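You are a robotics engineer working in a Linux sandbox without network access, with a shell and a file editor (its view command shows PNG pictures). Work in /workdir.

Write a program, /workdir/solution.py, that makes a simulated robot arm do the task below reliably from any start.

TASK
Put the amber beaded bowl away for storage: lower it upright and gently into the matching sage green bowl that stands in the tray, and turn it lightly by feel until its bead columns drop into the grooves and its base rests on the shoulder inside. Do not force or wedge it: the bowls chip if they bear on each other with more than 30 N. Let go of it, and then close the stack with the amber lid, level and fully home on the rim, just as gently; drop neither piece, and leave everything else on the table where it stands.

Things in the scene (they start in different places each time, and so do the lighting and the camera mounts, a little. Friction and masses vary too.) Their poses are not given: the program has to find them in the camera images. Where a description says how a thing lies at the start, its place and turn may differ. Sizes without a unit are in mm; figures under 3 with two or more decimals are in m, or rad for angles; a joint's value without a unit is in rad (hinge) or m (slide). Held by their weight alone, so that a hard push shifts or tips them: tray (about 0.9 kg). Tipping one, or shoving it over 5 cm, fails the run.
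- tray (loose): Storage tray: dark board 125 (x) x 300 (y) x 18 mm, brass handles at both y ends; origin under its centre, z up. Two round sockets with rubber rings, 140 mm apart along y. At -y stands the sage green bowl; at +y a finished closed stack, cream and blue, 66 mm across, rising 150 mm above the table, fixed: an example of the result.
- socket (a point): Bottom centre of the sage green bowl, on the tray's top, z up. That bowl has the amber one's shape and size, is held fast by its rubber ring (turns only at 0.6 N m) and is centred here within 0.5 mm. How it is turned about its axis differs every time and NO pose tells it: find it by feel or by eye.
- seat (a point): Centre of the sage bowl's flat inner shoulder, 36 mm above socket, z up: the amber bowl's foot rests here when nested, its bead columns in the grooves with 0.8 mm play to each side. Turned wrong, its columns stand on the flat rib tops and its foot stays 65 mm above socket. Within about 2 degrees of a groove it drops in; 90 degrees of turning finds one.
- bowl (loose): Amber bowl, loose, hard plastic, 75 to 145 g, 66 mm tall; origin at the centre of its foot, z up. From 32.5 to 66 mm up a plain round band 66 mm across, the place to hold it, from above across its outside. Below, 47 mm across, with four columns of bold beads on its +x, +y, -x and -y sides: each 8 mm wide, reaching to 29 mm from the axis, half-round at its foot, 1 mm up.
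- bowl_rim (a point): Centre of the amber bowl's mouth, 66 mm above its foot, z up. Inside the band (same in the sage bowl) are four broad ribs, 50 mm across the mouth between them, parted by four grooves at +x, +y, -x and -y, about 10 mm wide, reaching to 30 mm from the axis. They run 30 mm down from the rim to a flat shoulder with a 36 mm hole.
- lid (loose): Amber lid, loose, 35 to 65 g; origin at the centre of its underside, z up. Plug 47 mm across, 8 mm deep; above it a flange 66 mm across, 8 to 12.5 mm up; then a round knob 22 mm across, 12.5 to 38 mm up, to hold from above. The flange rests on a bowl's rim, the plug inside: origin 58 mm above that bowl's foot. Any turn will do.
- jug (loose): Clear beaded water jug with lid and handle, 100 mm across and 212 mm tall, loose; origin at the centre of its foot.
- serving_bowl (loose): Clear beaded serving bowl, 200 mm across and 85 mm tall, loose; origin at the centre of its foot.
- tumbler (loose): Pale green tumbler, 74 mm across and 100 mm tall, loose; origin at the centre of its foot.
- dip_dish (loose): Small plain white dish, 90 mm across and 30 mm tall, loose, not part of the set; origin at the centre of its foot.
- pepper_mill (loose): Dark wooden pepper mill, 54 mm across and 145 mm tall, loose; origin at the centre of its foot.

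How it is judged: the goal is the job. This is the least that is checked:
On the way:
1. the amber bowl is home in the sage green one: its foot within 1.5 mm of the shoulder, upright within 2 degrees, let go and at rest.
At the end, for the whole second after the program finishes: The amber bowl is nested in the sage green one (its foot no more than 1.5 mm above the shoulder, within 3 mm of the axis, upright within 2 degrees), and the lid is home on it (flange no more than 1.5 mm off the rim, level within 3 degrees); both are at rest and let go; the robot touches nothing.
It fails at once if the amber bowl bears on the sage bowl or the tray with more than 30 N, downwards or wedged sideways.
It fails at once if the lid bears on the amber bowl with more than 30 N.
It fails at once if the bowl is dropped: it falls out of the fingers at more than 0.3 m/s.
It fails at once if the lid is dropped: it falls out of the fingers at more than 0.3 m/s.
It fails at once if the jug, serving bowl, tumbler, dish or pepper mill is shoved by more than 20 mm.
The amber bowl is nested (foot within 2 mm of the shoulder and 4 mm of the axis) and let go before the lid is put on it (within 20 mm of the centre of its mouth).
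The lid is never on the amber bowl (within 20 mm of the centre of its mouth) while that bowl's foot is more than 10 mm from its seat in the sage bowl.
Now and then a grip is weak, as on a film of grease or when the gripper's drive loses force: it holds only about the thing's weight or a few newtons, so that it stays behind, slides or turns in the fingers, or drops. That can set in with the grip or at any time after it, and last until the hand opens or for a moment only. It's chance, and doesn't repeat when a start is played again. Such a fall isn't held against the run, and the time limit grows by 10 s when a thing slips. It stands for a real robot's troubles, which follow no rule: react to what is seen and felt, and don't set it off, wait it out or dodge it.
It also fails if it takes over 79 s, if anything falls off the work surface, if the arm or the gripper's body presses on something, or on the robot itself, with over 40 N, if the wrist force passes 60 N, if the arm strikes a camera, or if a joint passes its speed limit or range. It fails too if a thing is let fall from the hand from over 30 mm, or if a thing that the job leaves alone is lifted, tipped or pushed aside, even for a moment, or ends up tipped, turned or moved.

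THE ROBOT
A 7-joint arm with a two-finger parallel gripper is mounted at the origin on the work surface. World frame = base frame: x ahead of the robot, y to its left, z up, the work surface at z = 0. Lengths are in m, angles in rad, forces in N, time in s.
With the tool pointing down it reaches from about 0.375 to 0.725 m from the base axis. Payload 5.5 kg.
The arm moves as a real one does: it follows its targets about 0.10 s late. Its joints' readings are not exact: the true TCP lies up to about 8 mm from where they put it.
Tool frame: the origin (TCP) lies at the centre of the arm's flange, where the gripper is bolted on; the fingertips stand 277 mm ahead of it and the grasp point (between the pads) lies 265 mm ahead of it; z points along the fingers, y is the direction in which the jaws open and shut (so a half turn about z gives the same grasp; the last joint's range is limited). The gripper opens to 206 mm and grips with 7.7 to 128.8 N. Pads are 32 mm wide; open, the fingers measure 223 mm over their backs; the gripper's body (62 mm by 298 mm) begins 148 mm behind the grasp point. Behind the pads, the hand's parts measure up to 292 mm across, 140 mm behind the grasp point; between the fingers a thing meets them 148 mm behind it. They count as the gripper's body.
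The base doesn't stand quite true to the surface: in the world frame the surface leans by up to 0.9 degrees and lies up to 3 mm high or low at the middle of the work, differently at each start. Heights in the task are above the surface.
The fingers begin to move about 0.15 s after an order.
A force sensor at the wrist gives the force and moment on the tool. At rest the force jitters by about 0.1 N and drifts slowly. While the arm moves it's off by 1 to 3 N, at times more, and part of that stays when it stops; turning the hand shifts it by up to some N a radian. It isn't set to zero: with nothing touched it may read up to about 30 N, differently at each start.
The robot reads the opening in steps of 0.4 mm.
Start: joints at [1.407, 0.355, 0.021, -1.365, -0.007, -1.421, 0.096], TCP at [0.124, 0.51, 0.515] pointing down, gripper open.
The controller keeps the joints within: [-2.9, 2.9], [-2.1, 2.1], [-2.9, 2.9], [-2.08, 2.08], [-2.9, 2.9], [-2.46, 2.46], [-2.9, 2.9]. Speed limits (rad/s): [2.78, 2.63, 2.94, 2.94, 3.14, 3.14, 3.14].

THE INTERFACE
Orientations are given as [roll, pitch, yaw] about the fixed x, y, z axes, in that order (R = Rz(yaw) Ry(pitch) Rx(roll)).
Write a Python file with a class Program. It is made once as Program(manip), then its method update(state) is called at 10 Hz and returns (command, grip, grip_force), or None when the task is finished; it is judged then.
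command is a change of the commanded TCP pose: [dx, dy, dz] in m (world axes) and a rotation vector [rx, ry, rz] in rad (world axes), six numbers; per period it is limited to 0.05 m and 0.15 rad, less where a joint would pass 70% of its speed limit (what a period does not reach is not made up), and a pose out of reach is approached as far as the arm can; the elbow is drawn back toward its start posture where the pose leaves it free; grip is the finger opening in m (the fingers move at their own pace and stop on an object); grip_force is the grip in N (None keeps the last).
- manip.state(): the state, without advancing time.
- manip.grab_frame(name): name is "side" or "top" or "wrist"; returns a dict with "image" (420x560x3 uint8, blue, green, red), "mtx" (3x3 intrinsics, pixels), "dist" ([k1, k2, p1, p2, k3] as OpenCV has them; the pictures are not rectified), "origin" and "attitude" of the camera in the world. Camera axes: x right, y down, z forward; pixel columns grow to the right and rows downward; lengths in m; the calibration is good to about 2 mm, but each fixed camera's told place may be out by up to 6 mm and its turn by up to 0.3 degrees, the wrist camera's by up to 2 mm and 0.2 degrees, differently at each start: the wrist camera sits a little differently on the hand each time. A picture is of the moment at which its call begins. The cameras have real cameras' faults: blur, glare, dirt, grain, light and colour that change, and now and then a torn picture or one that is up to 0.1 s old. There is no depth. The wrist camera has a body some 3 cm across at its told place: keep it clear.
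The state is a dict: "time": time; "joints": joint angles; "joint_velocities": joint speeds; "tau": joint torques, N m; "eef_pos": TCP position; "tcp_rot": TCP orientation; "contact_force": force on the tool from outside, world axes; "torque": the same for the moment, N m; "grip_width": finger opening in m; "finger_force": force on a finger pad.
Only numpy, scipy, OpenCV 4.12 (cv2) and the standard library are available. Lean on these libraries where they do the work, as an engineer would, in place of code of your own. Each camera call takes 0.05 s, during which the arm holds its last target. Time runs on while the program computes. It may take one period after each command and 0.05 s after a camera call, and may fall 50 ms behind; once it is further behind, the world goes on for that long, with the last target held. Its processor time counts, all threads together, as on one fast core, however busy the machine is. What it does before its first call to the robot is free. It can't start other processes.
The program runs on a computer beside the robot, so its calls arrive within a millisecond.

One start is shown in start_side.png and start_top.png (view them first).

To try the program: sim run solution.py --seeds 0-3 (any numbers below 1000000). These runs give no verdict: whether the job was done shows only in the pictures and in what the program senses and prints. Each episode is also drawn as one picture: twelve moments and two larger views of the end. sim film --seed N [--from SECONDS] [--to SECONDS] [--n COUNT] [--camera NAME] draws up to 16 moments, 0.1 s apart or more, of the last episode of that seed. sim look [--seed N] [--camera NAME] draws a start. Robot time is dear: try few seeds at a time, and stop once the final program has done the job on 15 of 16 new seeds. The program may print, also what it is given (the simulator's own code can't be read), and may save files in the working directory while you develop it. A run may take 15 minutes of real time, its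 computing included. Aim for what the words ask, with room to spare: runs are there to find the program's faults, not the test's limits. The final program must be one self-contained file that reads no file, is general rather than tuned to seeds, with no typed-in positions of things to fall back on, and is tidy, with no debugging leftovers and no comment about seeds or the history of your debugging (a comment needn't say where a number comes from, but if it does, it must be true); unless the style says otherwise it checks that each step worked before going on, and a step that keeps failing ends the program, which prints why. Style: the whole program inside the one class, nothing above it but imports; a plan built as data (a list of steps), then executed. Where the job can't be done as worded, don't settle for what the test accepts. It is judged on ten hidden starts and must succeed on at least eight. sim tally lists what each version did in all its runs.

View /workdir/start_side.png

View /workdir/start_top.png

```bash
cd /workdir; ls -la; sim --help; sim run --help; sim look --help; sim film --help; nproc; python3 -c "import cv2,scipy,numpy;print(cv2.__version__,scipy.__version__,numpy.__version__)"
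```

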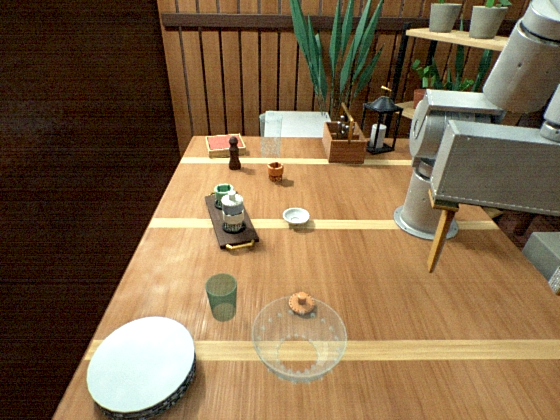

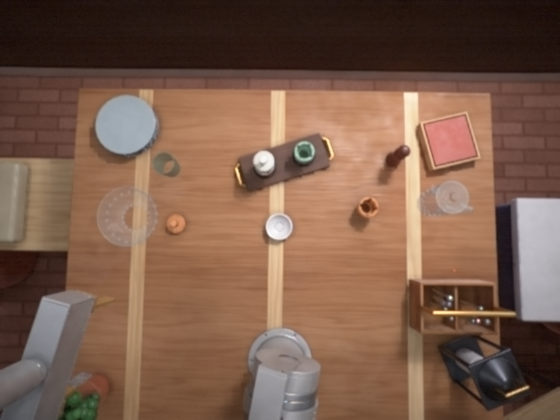

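```text
total 676
drwxr-xr-x  3 agent agent   4096 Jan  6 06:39 .
drwxr-xr-x 23 root  root    4096 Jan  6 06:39 ..
drwxr-xr-x  2 agent agent   4096 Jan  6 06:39 pics
-rw-r--r--  1 agent agent 430779 Jan  1  1970 start_side.png
-rw-r--r--  1 agent agent 241960 Jan  1  1970 start_top.png
usage: sim [-h] {run,look,film,tally} ...

positional arguments:
  {run,look,film,tally}

options:
  -h, --help            show this help message and exit
usage: sim run [-h] [--seeds SEEDS] [--film] program

positional arguments:
  program

options:
  -h, --help     show this help message and exit
  --seeds SEEDS
  --film
usage: sim look [-h] [--seed SEED] [--camera CAMERA]

options:
  -h, --help       show this help message and exit
  --seed SEED
  --camera CAMERA
usage: sim film [-h] [--seed SEED] [--from START] [--to STOP] [--n N]
                [--camera CAMERA]

options:
  -h, --help       show this help message and exit
  --seed SEED
  --from START
  --to STOP
  --n N
  --camera CAMERA
4
4.12.0 1.16.1 2.3.5
```

```bash
cd /workdir; for s in 1 2 3 4 5 6; do sim look --seed $s --camera top; done; sim look --seed 1 --camera wrist; ls -la pics; sim tally
```

```text
picture: /workdir/pics/look_1.png
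picture: /workdir/pics/look_2.png
picture: /workdir/pics/look_3.png
picture: /workdir/pics/look_4.png
picture: /workdir/pics/look_5.png
picture: /workdir/pics/look_6.png
picture: /workdir/pics/look_7.png
total 1804
drwxr-xr-x 2 agent agent   4096 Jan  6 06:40 .
drwxr-xr-x 3 agent agent   4096 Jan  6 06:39 ..
-rw-r--r-- 1 agent agent 230635 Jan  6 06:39 look_1.png
-rw-r--r-- 1 agent agent 283089 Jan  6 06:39 look_2.png
-rw-r--r-- 1 agent agent 242035 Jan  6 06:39 look_3.png
-rw-r--r-- 1 agent agent 232404 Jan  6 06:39 look_4.png
-rw-r--r-- 1 agent agent 230573 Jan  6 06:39 look_5.png
-rw-r--r-- 1 agent agent 308862 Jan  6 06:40 look_6.png
-rw-r--r-- 1 agent agent 294211 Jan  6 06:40 look_7.png
no runs yet
```

```bash
cd /workdir; python3 -c "
import cv2,numpy as np
I=[cv2.imread(f'pics/look_{i}.png') for i in range(1,7)]
print(I[0].shape)
cv2.imwrite('m.png',np.vstack([np.hstack(I[:3]),np.hstack(I[3:])]))"
```

View /workdir/m.png

View /workdir/pics/look_7.png

```text
(420, 560, 3)
```

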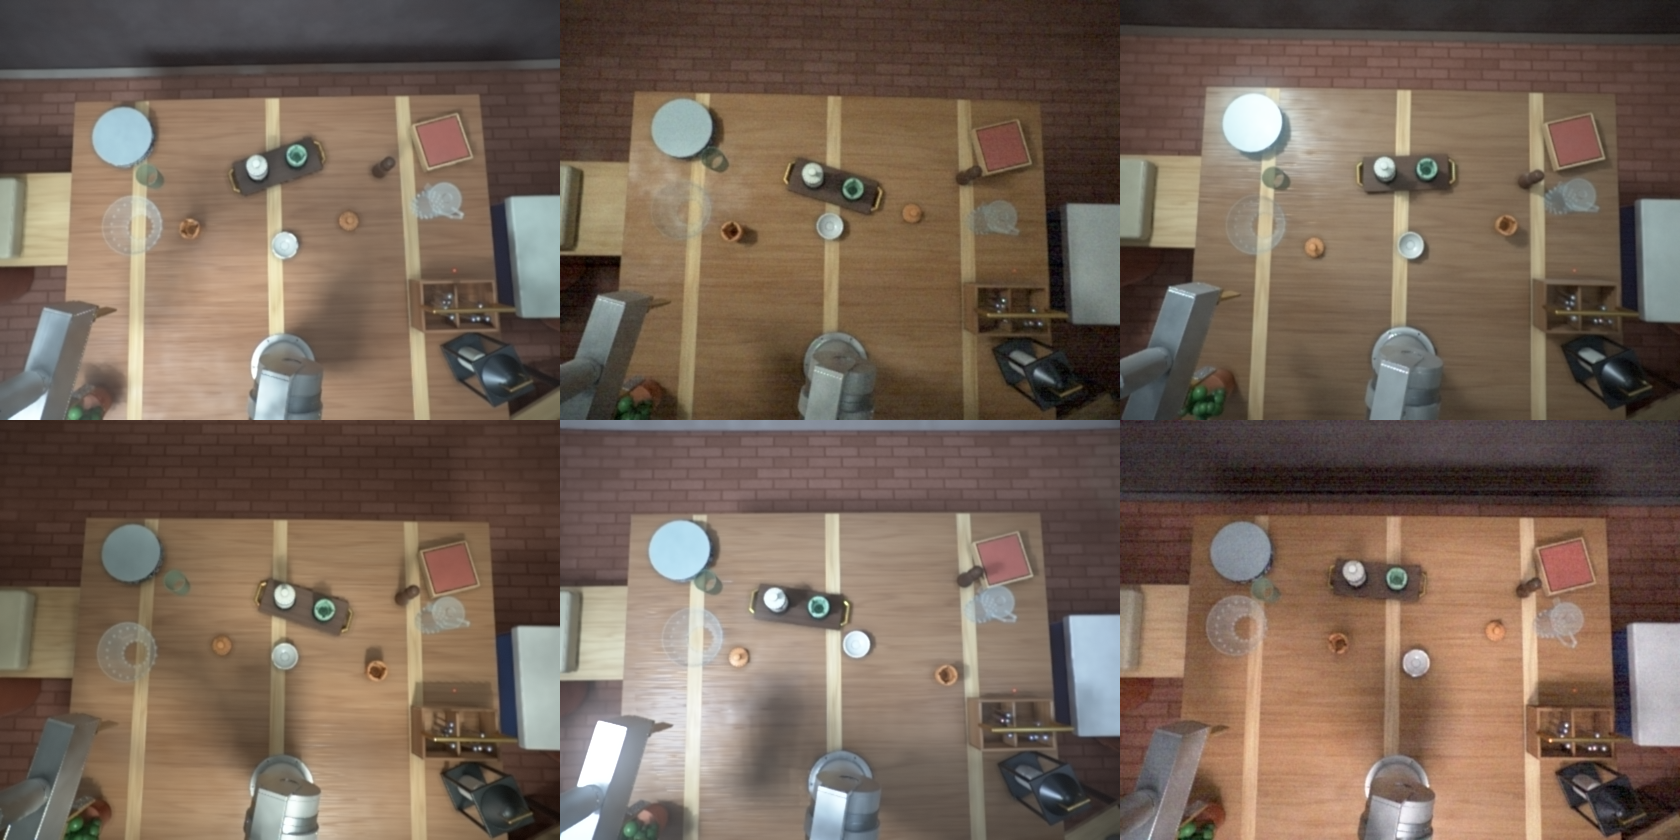

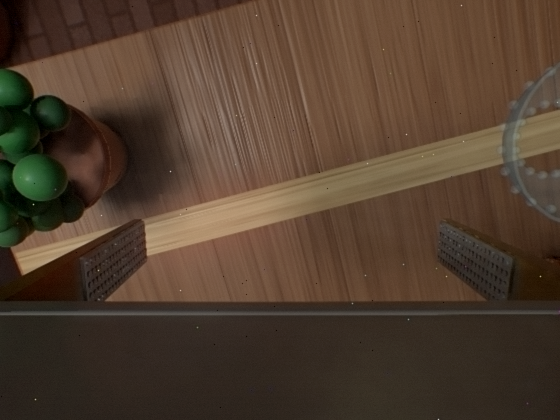

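```bash
cd /workdir; mkdir -p d; cat > probe.py <<'E'
import numpy as np, pickle, os, time
from scipy.spatial.transform import Rotation as Rot
class Program:
    def __init__(s,m): s.m=m
    def update(s,st):
        np.set_printoptions(precision=4,suppress=True,linewidth=200)
        print(st)
        F={}
        for n in ['top','side','wrist']:
            f=s.m.grab_frame(n);F[n]=f
            print(n,{k:v for k,v in f.items() if k!='image'})
        R=Rot.from_euler('xyz',st['tcp_rot']).as_matrix()
        f=F['wrist']
        print(R, R.T@(np.array(f['origin'])-st['eef_pos']))
        a=np.array(f['attitude'])
        Rc=Rot.from_euler('xyz',a).as_matrix() if a.size==3 else a
        print(R.T@Rc)
        pickle.dump((st,F),open(f'/workdir/d/start_{time.time_ns()}.pk','wb'))
        return None
E
sim run probe.py --seeds 0-1; ls d
```

```text
seed 0: ran (1.45 s)
  peaks (forces smoothed over 0.04 s; joint_speed as a share of its limit): {'wrist_N': 0.05, 'joint_speed': 0.0}
  printed:
    {'time': 0.0, 'joints': array([ 1.4075,  0.3552,  0.0213, -1.3659, -0.0073, -1.4215,  0.0955]), 'joint_velocities': array([-0.0011, -0.0004, -0.0009, -0.    ,  0.0009,  0.0018,  0.0004]), 'tau': array([ -0.033 , -64.7202,  -3.7467,  28.76  ,  -2.1902,  -0.0257,   0.0503]), 'eef_pos': array([0.1236, 0.5101, 0.515 ]), 'tcp_rot': array([-3.1415,  0.001 ,  1.333 ]), 'contact_force': array([  3.6104,   6.9326, -11.6116]), 'torque': array([ 0.1775, -0.2189, -0.0768]), 'finger_force': 0.0, 'grip_width': 0.20571599999999998}
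    top {'mtx': array([[372.89,   0.  , 279.5 ],
           [  0.  , 372.89, 209.5 ],
           [  0.  ,   0.  ,   1.  ]]), 'dist': array([-0.05,  0.06,  0.  ,  0.  ,  0.  ]), 'origin': array([ 0.3871, -0.0124,  1.2848]), 'attitude': array([-3.0303,  0.0066, -1.5781])}
    side {'mtx': array([[343.5075,   0.    , 278.0038],
           [  0.    , 343.0263, 209.6662],
           [  0.    ,   0.    ,   1.    ]]), 'dist': array([-0.0553,  0.0612, -0.0003,  0.0012, -0.0208]), 'origin': array([0.5566, 0.9601, 0.6852]), 'attitude': array([-2.1395, -0.0182,  3.1199])}
    wrist {'mtx': array([[375.515 ,   0.    , 279.5   ],
           [  0.    , 376.5417, 209.5   ],
           [  0.    ,   0.    ,   1.    ]]), 'dist': array([-0.0516,  0.06  ,  0.    ,  0.    ,  0.    ]), 'origin': array([0.1297, 0.5806, 0.4947]), 'attitude': array([ 2.9503,  0.0004, -0.2381])}
    [[ 0.2355  0.9719 -0.0003]
     [ 0.9719 -0.2355 -0.0009]
     [-0.001  -0.0001 -1.    ]] [ 0.07   -0.0107  0.0202]
    [[-0.0003 -0.9819 -0.1892]
     [ 1.     -0.0002 -0.0004]
     [ 0.0004 -0.1892  0.9819]]
seed 1: ran (1.45 s)
  peaks (forces smoothed over 0.04 s; joint_speed as a share of its limit): {'wrist_N': 0.05, 'joint_speed': 0.0}
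  printed:
    {'time': 0.0, 'joints': array([ 1.4075,  0.3552,  0.0213, -1.3659, -0.0073, -1.4215,  0.0955]), 'joint_velocities': array([-0.0009, -0.0001,  0.0012,  0.0008,  0.0007,  0.001 ,  0.0005]), 'tau': array([ -0.8934, -63.7367,  -3.9355,  28.9486,  -2.2189,   0.0684,   0.0495]), 'eef_pos': array([0.1236, 0.5101, 0.515 ]), 'tcp_rot': array([-3.1415,  0.001 ,  1.333 ]), 'contact_force': array([ 1.0305, -6.6138, -2.9943]), 'torque': array([-0.0737,  0.0152, -0.0705]), 'finger_force': 0.0, 'grip_width': 0.20571599999999998}
    top {'mtx': array([[372.89,   0.  , 279.5 ],
           [  0.  , 372.89, 209.5 ],
           [  0.  ,   0.  ,   1.  ]]), 'dist': array([-0.05,  0.06,  0.  ,  0.  ,  0.  ]), 'origin': array([0.3855, 0.01  , 1.3048]), 'attitude': array([-3.0338,  0.0023, -1.5909])}
    side {'mtx': array([[343.5075,   0.    , 278.0038],
           [  0.    , 343.0263, 209.6662],
           [  0.    ,   0.    ,   1.    ]]), 'dist': array([-0.0553,  0.0612, -0.0003,  0.0012, -0.0208]), 'origin': array([0.5646, 0.9806, 0.6875]), 'attitude': array([-2.138 ,  0.0062,  3.0927])}
    wrist {'mtx': array([[375.515 ,   0.    , 279.5   ],
           [  0.    , 376.5417, 209.5   ],
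           [  0.    ,   0.    ,   1.    ]]), 'dist': array([-0.0516,  0.06  ,  0.    ,  0.    ,  0.    ]), 'origin': array([0.1296, 0.5806, 0.4947]), 'attitude': array([ 2.9503,  0.0004, -0.238 ])}
    [[ 0.2355  0.9719 -0.0003]
     [ 0.9719 -0.2355 -0.0009]
     [-0.001  -0.0001 -1.    ]] [ 0.07   -0.0107  0.0202]
    [[-0.0003 -0.9819 -0.1892]
     [ 1.     -0.0002 -0.0004]
     [ 0.0004 -0.1892  0.9819]]
2 run
start_1799217625850956091.pk
start_1799217627084495299.pk
```

```bash
cd /workdir; for s in $(seq 7 40); do sim look --seed $s --camera top; done | tail -1; mkdir -p tops; cp start_top.png tops/0.png; for i in 1 2 3 4 5 6; do cp pics/look_$i.png tops/$i.png; done; for s in $(seq 7 40); do cp pics/look_$((s+1)).png tops/$s.png; done
python3 -c "
import cv2,numpy as np
I=[cv2.imread(f'tops/{i}.png')[100:300,90:490] for i in range(7,39)]
cv2.imwrite('m.png',np.vstack([np.hstack(I[i:i+4]) for i in range(0,32,4)]))"
```

View /workdir/m.png

```text
picture: /workdir/pics/look_41.png
```

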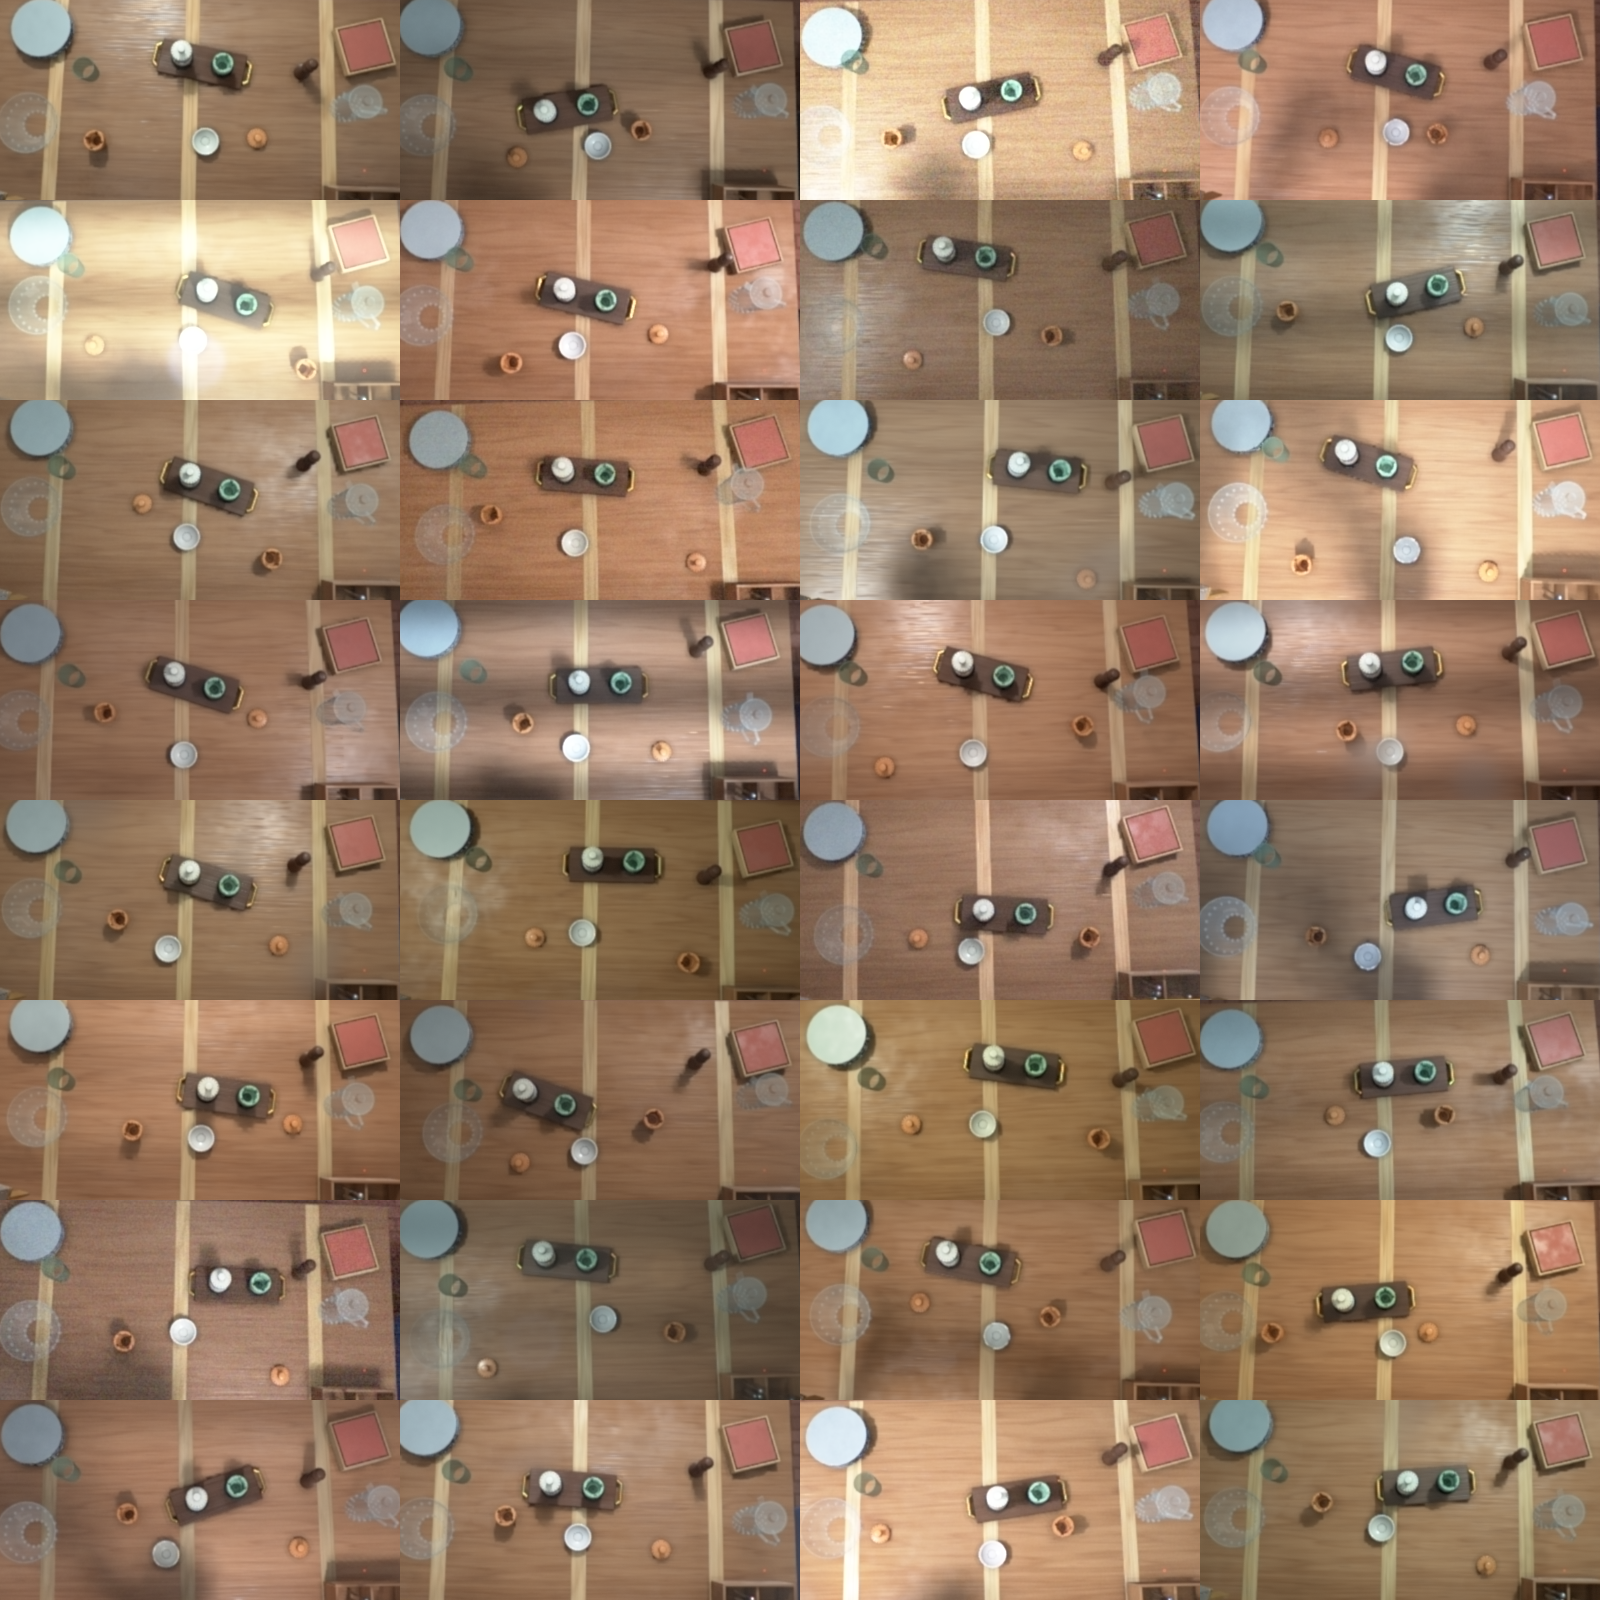

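```bash
cd /workdir; cat > t1.py <<'E'
import cv2,numpy as np,pickle,glob
from scipy.spatial.transform import Rotation as Rot
st,F=pickle.load(open(sorted(glob.glob('d/start*'))[0],'rb'))
def ortho(f,c,z,n,res):
    g=(np.arange(n)-(n-1)/2)*res
    X,Y=np.meshgrid(c[0]+g,c[1]+g)
    R=Rot.from_euler('xyz',f['attitude']).as_matrix()
    P=(np.stack([X,Y,np.full_like(X,z)],-1)-f['origin'])@R
    x,y=P[...,0]/P[...,2],P[...,1]/P[...,2];r=x*x+y*y;k=f['dist'];d=1+k[0]*r+k[1]*r*r
    K=f['mtx']
    return cv2.remap(f['image'],(K[0,0]*x*d+K[0,2]).astype('f'),(K[1,1]*y*d+K[1,2]).astype('f'),cv2.INTER_LINEAR,borderMode=cv2.BORDER_REPLICATE),X,Y
def ring(a,r,n=12):
    return np.array([cv2.warpAffine(a,np.float32([[1,0,r*np.cos(t)],[0,1,r*np.sin(t)]]),a.shape[::-1],borderMode=cv2.BORDER_REPLICATE) for t in np.arange(n)*2*np.pi/n])
def peaks(s,k):
    s=s.copy();o=[]
    for i in range(k):
        j=np.unravel_index(s.argmax(),s.shape);o.append((j,s[j]));cv2.circle(s,(int(j[1]),int(j[0])),20,-9,-1)
    return o
res=.003;out=[]
for i in range(41):
    f=dict(F['top']);f['image']=cv2.imread(f'tops/{i}.png')
    im,X,Y=ortho(f,(.5,0),.04,400,res)
    L=np.log(cv2.GaussianBlur(im.astype('f'),(0,0),1.3)+8)
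    B,G,R=cv2.split(L)
    rr=np.hypot(X,Y);ok=(rr>.33)&(rr<.77)&(X>.2)
    def sc(a):
        c=np.sort(ring(a,.021/res)-ring(a,.046/res),0)[1:5].mean(0);return np.where(ok,c,-9).astype('f')
    A=peaks(sc(R-B),4);S=peaks(sc(G-R),2)
    gray=cv2.GaussianBlur(G,(0,0),1.5)
    hol=ring(G,.027/res).mean(0)-gray
    print(i,[(round(float(X[j]),2),round(float(Y[j]),2),round(float(s),2),round(float(hol[j]),2)) for j,s in A],[round(float(s),2) for j,s in S])
    for n,(j,s) in enumerate(A[:2]): cv2.circle(im,(int(j[1]),int(j[0])),18,(0,0,255),1)
    j=S[0][0];cv2.circle(im,(int(j[1]),int(j[0])),18,(0,255,0),1)
    out.append(im[30:370,110:300].transpose(1,0,2))
cv2.imwrite('m.png',np.vstack([np.hstack(out[i:i+5]) for i in range(0,40,5)]))
E
python3 t1.py
```

View /workdir/m.png

```text
0 [(0.53, -0.3, 0.21, 0.64), (0.5, 0.5, 0.09, -0.12), (0.48, -0.25, 0.07, 0.21), (0.23, -0.5, 0.07, 0.2)] [0.32, 0.17]
1 [(0.46, 0.32, 0.18, 0.33), (0.49, -0.22, 0.12, -0.09), (0.47, 0.49, 0.09, -0.1), (0.72, -0.13, 0.04, 0.06)] [0.25, 0.08]
2 [(0.46, 0.39, 0.25, 0.77), (0.5, -0.24, 0.1, -0.14), (0.23, -0.47, 0.1, 0.26), (0.44, 0.32, 0.08, 0.26)] [0.32, 0.11]
3 [(0.46, -0.35, 0.24, 0.59), (0.4, 0.3, 0.19, -0.04), (0.48, 0.48, 0.09, -0.11), (0.66, 0.14, 0.07, 0.31)] [0.33, 0.09]
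4 [(0.45, 0.5, 0.19, -0.01), (0.37, -0.32, 0.18, 0.64), (0.47, 0.21, 0.17, -0.19), (0.68, 0.06, 0.08, -0.07)] [0.31, 0.1]
5 [(0.36, -0.35, 0.24, 0.31), (0.45, 0.35, 0.11, -0.02), (0.5, 0.49, 0.07, -0.08), (0.59, -0.01, 0.06, 0.1)] [0.3, 0.06]
6 [(0.54, 0.55, 0.2, 0.07), (0.48, 0.22, 0.11, 0.48), (0.6, -0.48, 0.11, 0.11), (0.53, -0.31, 0.09, -0.05)] [0.31, 0.11]
7 [(0.43, 0.34, 0.23, 0.74), (0.48, 0.53, 0.19, 0.03), (0.42, -0.21, 0.14, -0.14), (0.21, -0.54, 0.1, 0.28)] [0.36, 0.1]
8 [(0.45, -0.17, 0.2, 0.8), (0.37, 0.26, 0.17, -0.17), (0.48, 0.54, 0.13, 0.02), (0.65, -0.4, 0.12, 0.65)] [0.39, 0.17]
9 [(0.43, 0.35, 0.26, 0.58), (0.44, 0.56, 0.09, -0.01), (0.47, 0.08, 0.09, -0.04), (0.37, -0.3, 0.07, -0.14)] [0.32, 0.11]
10 [(0.44, -0.15, 0.17, 0.41), (0.51, 0.53, 0.12, -0.02), (0.43, 0.22, 0.11, -0.07), (0.61, -0.16, 0.07, 0.08)] [0.31, 0.12]
11 [(0.54, 0.51, 0.1, 0.14), (0.49, -0.04, 0.07, -0.07), (0.58, -0.5, 0.06, 0.08), (0.3, -0.39, 0.05, 0.1)] [0.18, 0.04]
12 [(0.51, 0.56, 0.23, 0.02), (0.35, 0.3, 0.12, -0.42), (0.43, -0.2, 0.1, 0.11), (0.23, -0.51, 0.09, 0.22)] [0.31, 0.14]
13 [(0.43, -0.2, 0.18, 0.59), (0.47, 0.49, 0.09, -0.01), (0.35, 0.26, 0.08, 0.07), (0.36, 0.49, 0.04, -0.04)] [0.28, 0.09]
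14 [(0.53, 0.36, 0.2, 0.59), (0.46, -0.28, 0.17, -0.08), (0.54, 0.52, 0.12, -0.04), (0.63, -0.23, 0.08, 0.21)] [0.25, 0.08]
15 [(0.53, 0.53, 0.21, 0.01), (0.35, -0.27, 0.18, 0.59), (0.55, 0.17, 0.11, -0.16), (0.67, -0.38, 0.1, 0.76)] [0.33, 0.12]
16 [(0.51, 0.35, 0.14, 0.54), (0.44, 0.48, 0.11, -0.06), (0.65, -0.39, 0.07, 0.57), (0.6, -0.12, 0.07, 0.09)] [0.37, 0.15]
17 [(0.42, 0.25, 0.25, 0.68), (0.28, -0.31, 0.12, -0.06), (0.48, 0.49, 0.1, -0.07), (0.64, -0.31, 0.08, 0.15)] [0.32, 0.08]
18 [(0.52, 0.51, 0.16, 0.06), (0.34, 0.31, 0.16, 0.66), (0.64, -0.07, 0.07, -0.02), (0.74, 0.23, 0.06, 0.16)] [0.3, 0.09]
19 [(0.52, 0.3, 0.2, 0.71), (0.5, 0.56, 0.18, 0.02), (0.24, -0.52, 0.14, 0.23), (0.5, -0.21, 0.1, 0.02)] [0.34, 0.14]
20 [(0.48, 0.24, 0.18, 0.69), (0.49, 0.51, 0.14, -0.06), (0.39, -0.22, 0.13, 0.19), (0.2, -0.41, 0.1, 0.09)] [0.29, 0.09]
21 [(0.47, -0.31, 0.21, 0.56), (0.61, -0.38, 0.13, 0.49), (0.33, 0.38, 0.12, -0.19), (0.47, 0.53, 0.08, -0.04)] [0.35, 0.15]
22 [(0.46, 0.16, 0.23, 0.64), (0.49, 0.56, 0.15, -0.02), (0.46, -0.25, 0.15, -0.12), (0.68, -0.16, 0.07, -0.09)] [0.31, 0.12]
23 [(0.67, -0.36, 0.2, 0.6), (0.5, 0.26, 0.18, 0.76), (0.39, -0.3, 0.17, -0.05), (0.53, 0.52, 0.14, 0.03)] [0.3, 0.12]
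24 [(0.33, -0.34, 0.12, -0.39), (0.67, -0.07, 0.09, 0.0), (0.22, -0.47, 0.09, -0.17), (0.41, 0.19, 0.07, 0.03)] [0.36, 0.12]
25 [(0.43, -0.33, 0.21, 0.67), (0.43, 0.25, 0.13, -0.12), (0.44, 0.48, 0.1, -0.11), (0.2, -0.59, 0.08, -0.58)] [0.36, 0.18]
26 [(0.47, 0.54, 0.23, 0.02), (0.44, 0.27, 0.17, 0.39), (0.36, -0.29, 0.14, -0.06), (0.54, -0.29, 0.05, 0.13)] [0.29, 0.09]
27 [(0.46, 0.21, 0.15, 0.66), (0.47, -0.35, 0.15, -0.14), (0.5, 0.5, 0.11, -0.03), (0.5, -0.04, 0.1, 0.03)] [0.37, 0.16]
28 [(0.45, 0.45, 0.15, 0.0), (0.49, -0.21, 0.14, 0.59), (0.68, -0.36, 0.11, 0.47), (0.33, 0.25, 0.09, -0.1)] [0.33, 0.12]
29 [(0.4, 0.54, 0.19, -0.0), (0.42, -0.36, 0.13, 0.68), (0.66, -0.24, 0.11, -0.31), (0.46, 0.27, 0.1, 0.08)] [0.32, 0.11]
30 [(0.45, 0.55, 0.23, 0.0), (0.5, -0.18, 0.2, 0.63), (0.62, -0.37, 0.16, 0.44), (0.23, -0.52, 0.07, 0.14)] [0.33, 0.13]
31 [(0.42, 0.24, 0.17, 0.71), (0.31, -0.28, 0.15, 0.15), (0.46, 0.53, 0.14, -0.1), (0.58, -0.47, 0.05, 0.14)] [0.34, 0.13]
32 [(0.44, -0.28, 0.14, 0.33), (0.32, 0.35, 0.06, 0.02), (0.47, -0.49, 0.05, 0.04), (0.58, -0.02, 0.05, -0.0)] [0.26, 0.09]
33 [(0.48, -0.18, 0.1, 0.16), (0.56, 0.26, 0.1, -0.2), (0.51, 0.49, 0.09, -0.08), (0.41, -0.5, 0.05, 0.08)] [0.33, 0.11]
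34 [(0.63, -0.39, 0.21, 0.57), (0.49, 0.55, 0.2, -0.0), (0.45, 0.42, 0.15, 0.66), (0.44, -0.12, 0.12, -0.17)] [0.35, 0.13]
35 [(0.45, 0.54, 0.23, 0.02), (0.52, 0.23, 0.17, 0.6), (0.39, -0.36, 0.15, -0.15), (0.62, -0.39, 0.07, 0.38)] [0.34, 0.14]
36 [(0.47, 0.57, 0.12, 0.13), (0.38, -0.23, 0.11, -0.11), (0.52, 0.3, 0.11, 0.53), (0.62, 0.23, 0.06, 0.1)] [0.35, 0.13]
37 [(0.47, 0.53, 0.16, 0.04), (0.47, -0.26, 0.1, -0.3), (0.58, -0.51, 0.08, 0.09), (0.44, 0.36, 0.07, 0.05)] [0.33, 0.13]
38 [(0.5, 0.52, 0.18, 0.07), (0.56, 0.24, 0.12, 0.7), (0.32, -0.31, 0.12, -0.09), (0.59, 0.04, 0.08, -0.17)] [0.29, 0.12]
39 [(0.42, 0.37, 0.18, 0.45), (0.48, 0.53, 0.14, 0.03), (0.32, -0.36, 0.14, -0.1), (0.65, -0.39, 0.09, 0.66)] [0.14, 0.1]
40 [(0.37, 0.29, 0.2, 0.59), (0.38, -0.31, 0.17, -0.13), (0.49, 0.47, 0.09, -0.07), (0.63, -0.12, 0.06, -0.13)] [0.35, 0.1]
```

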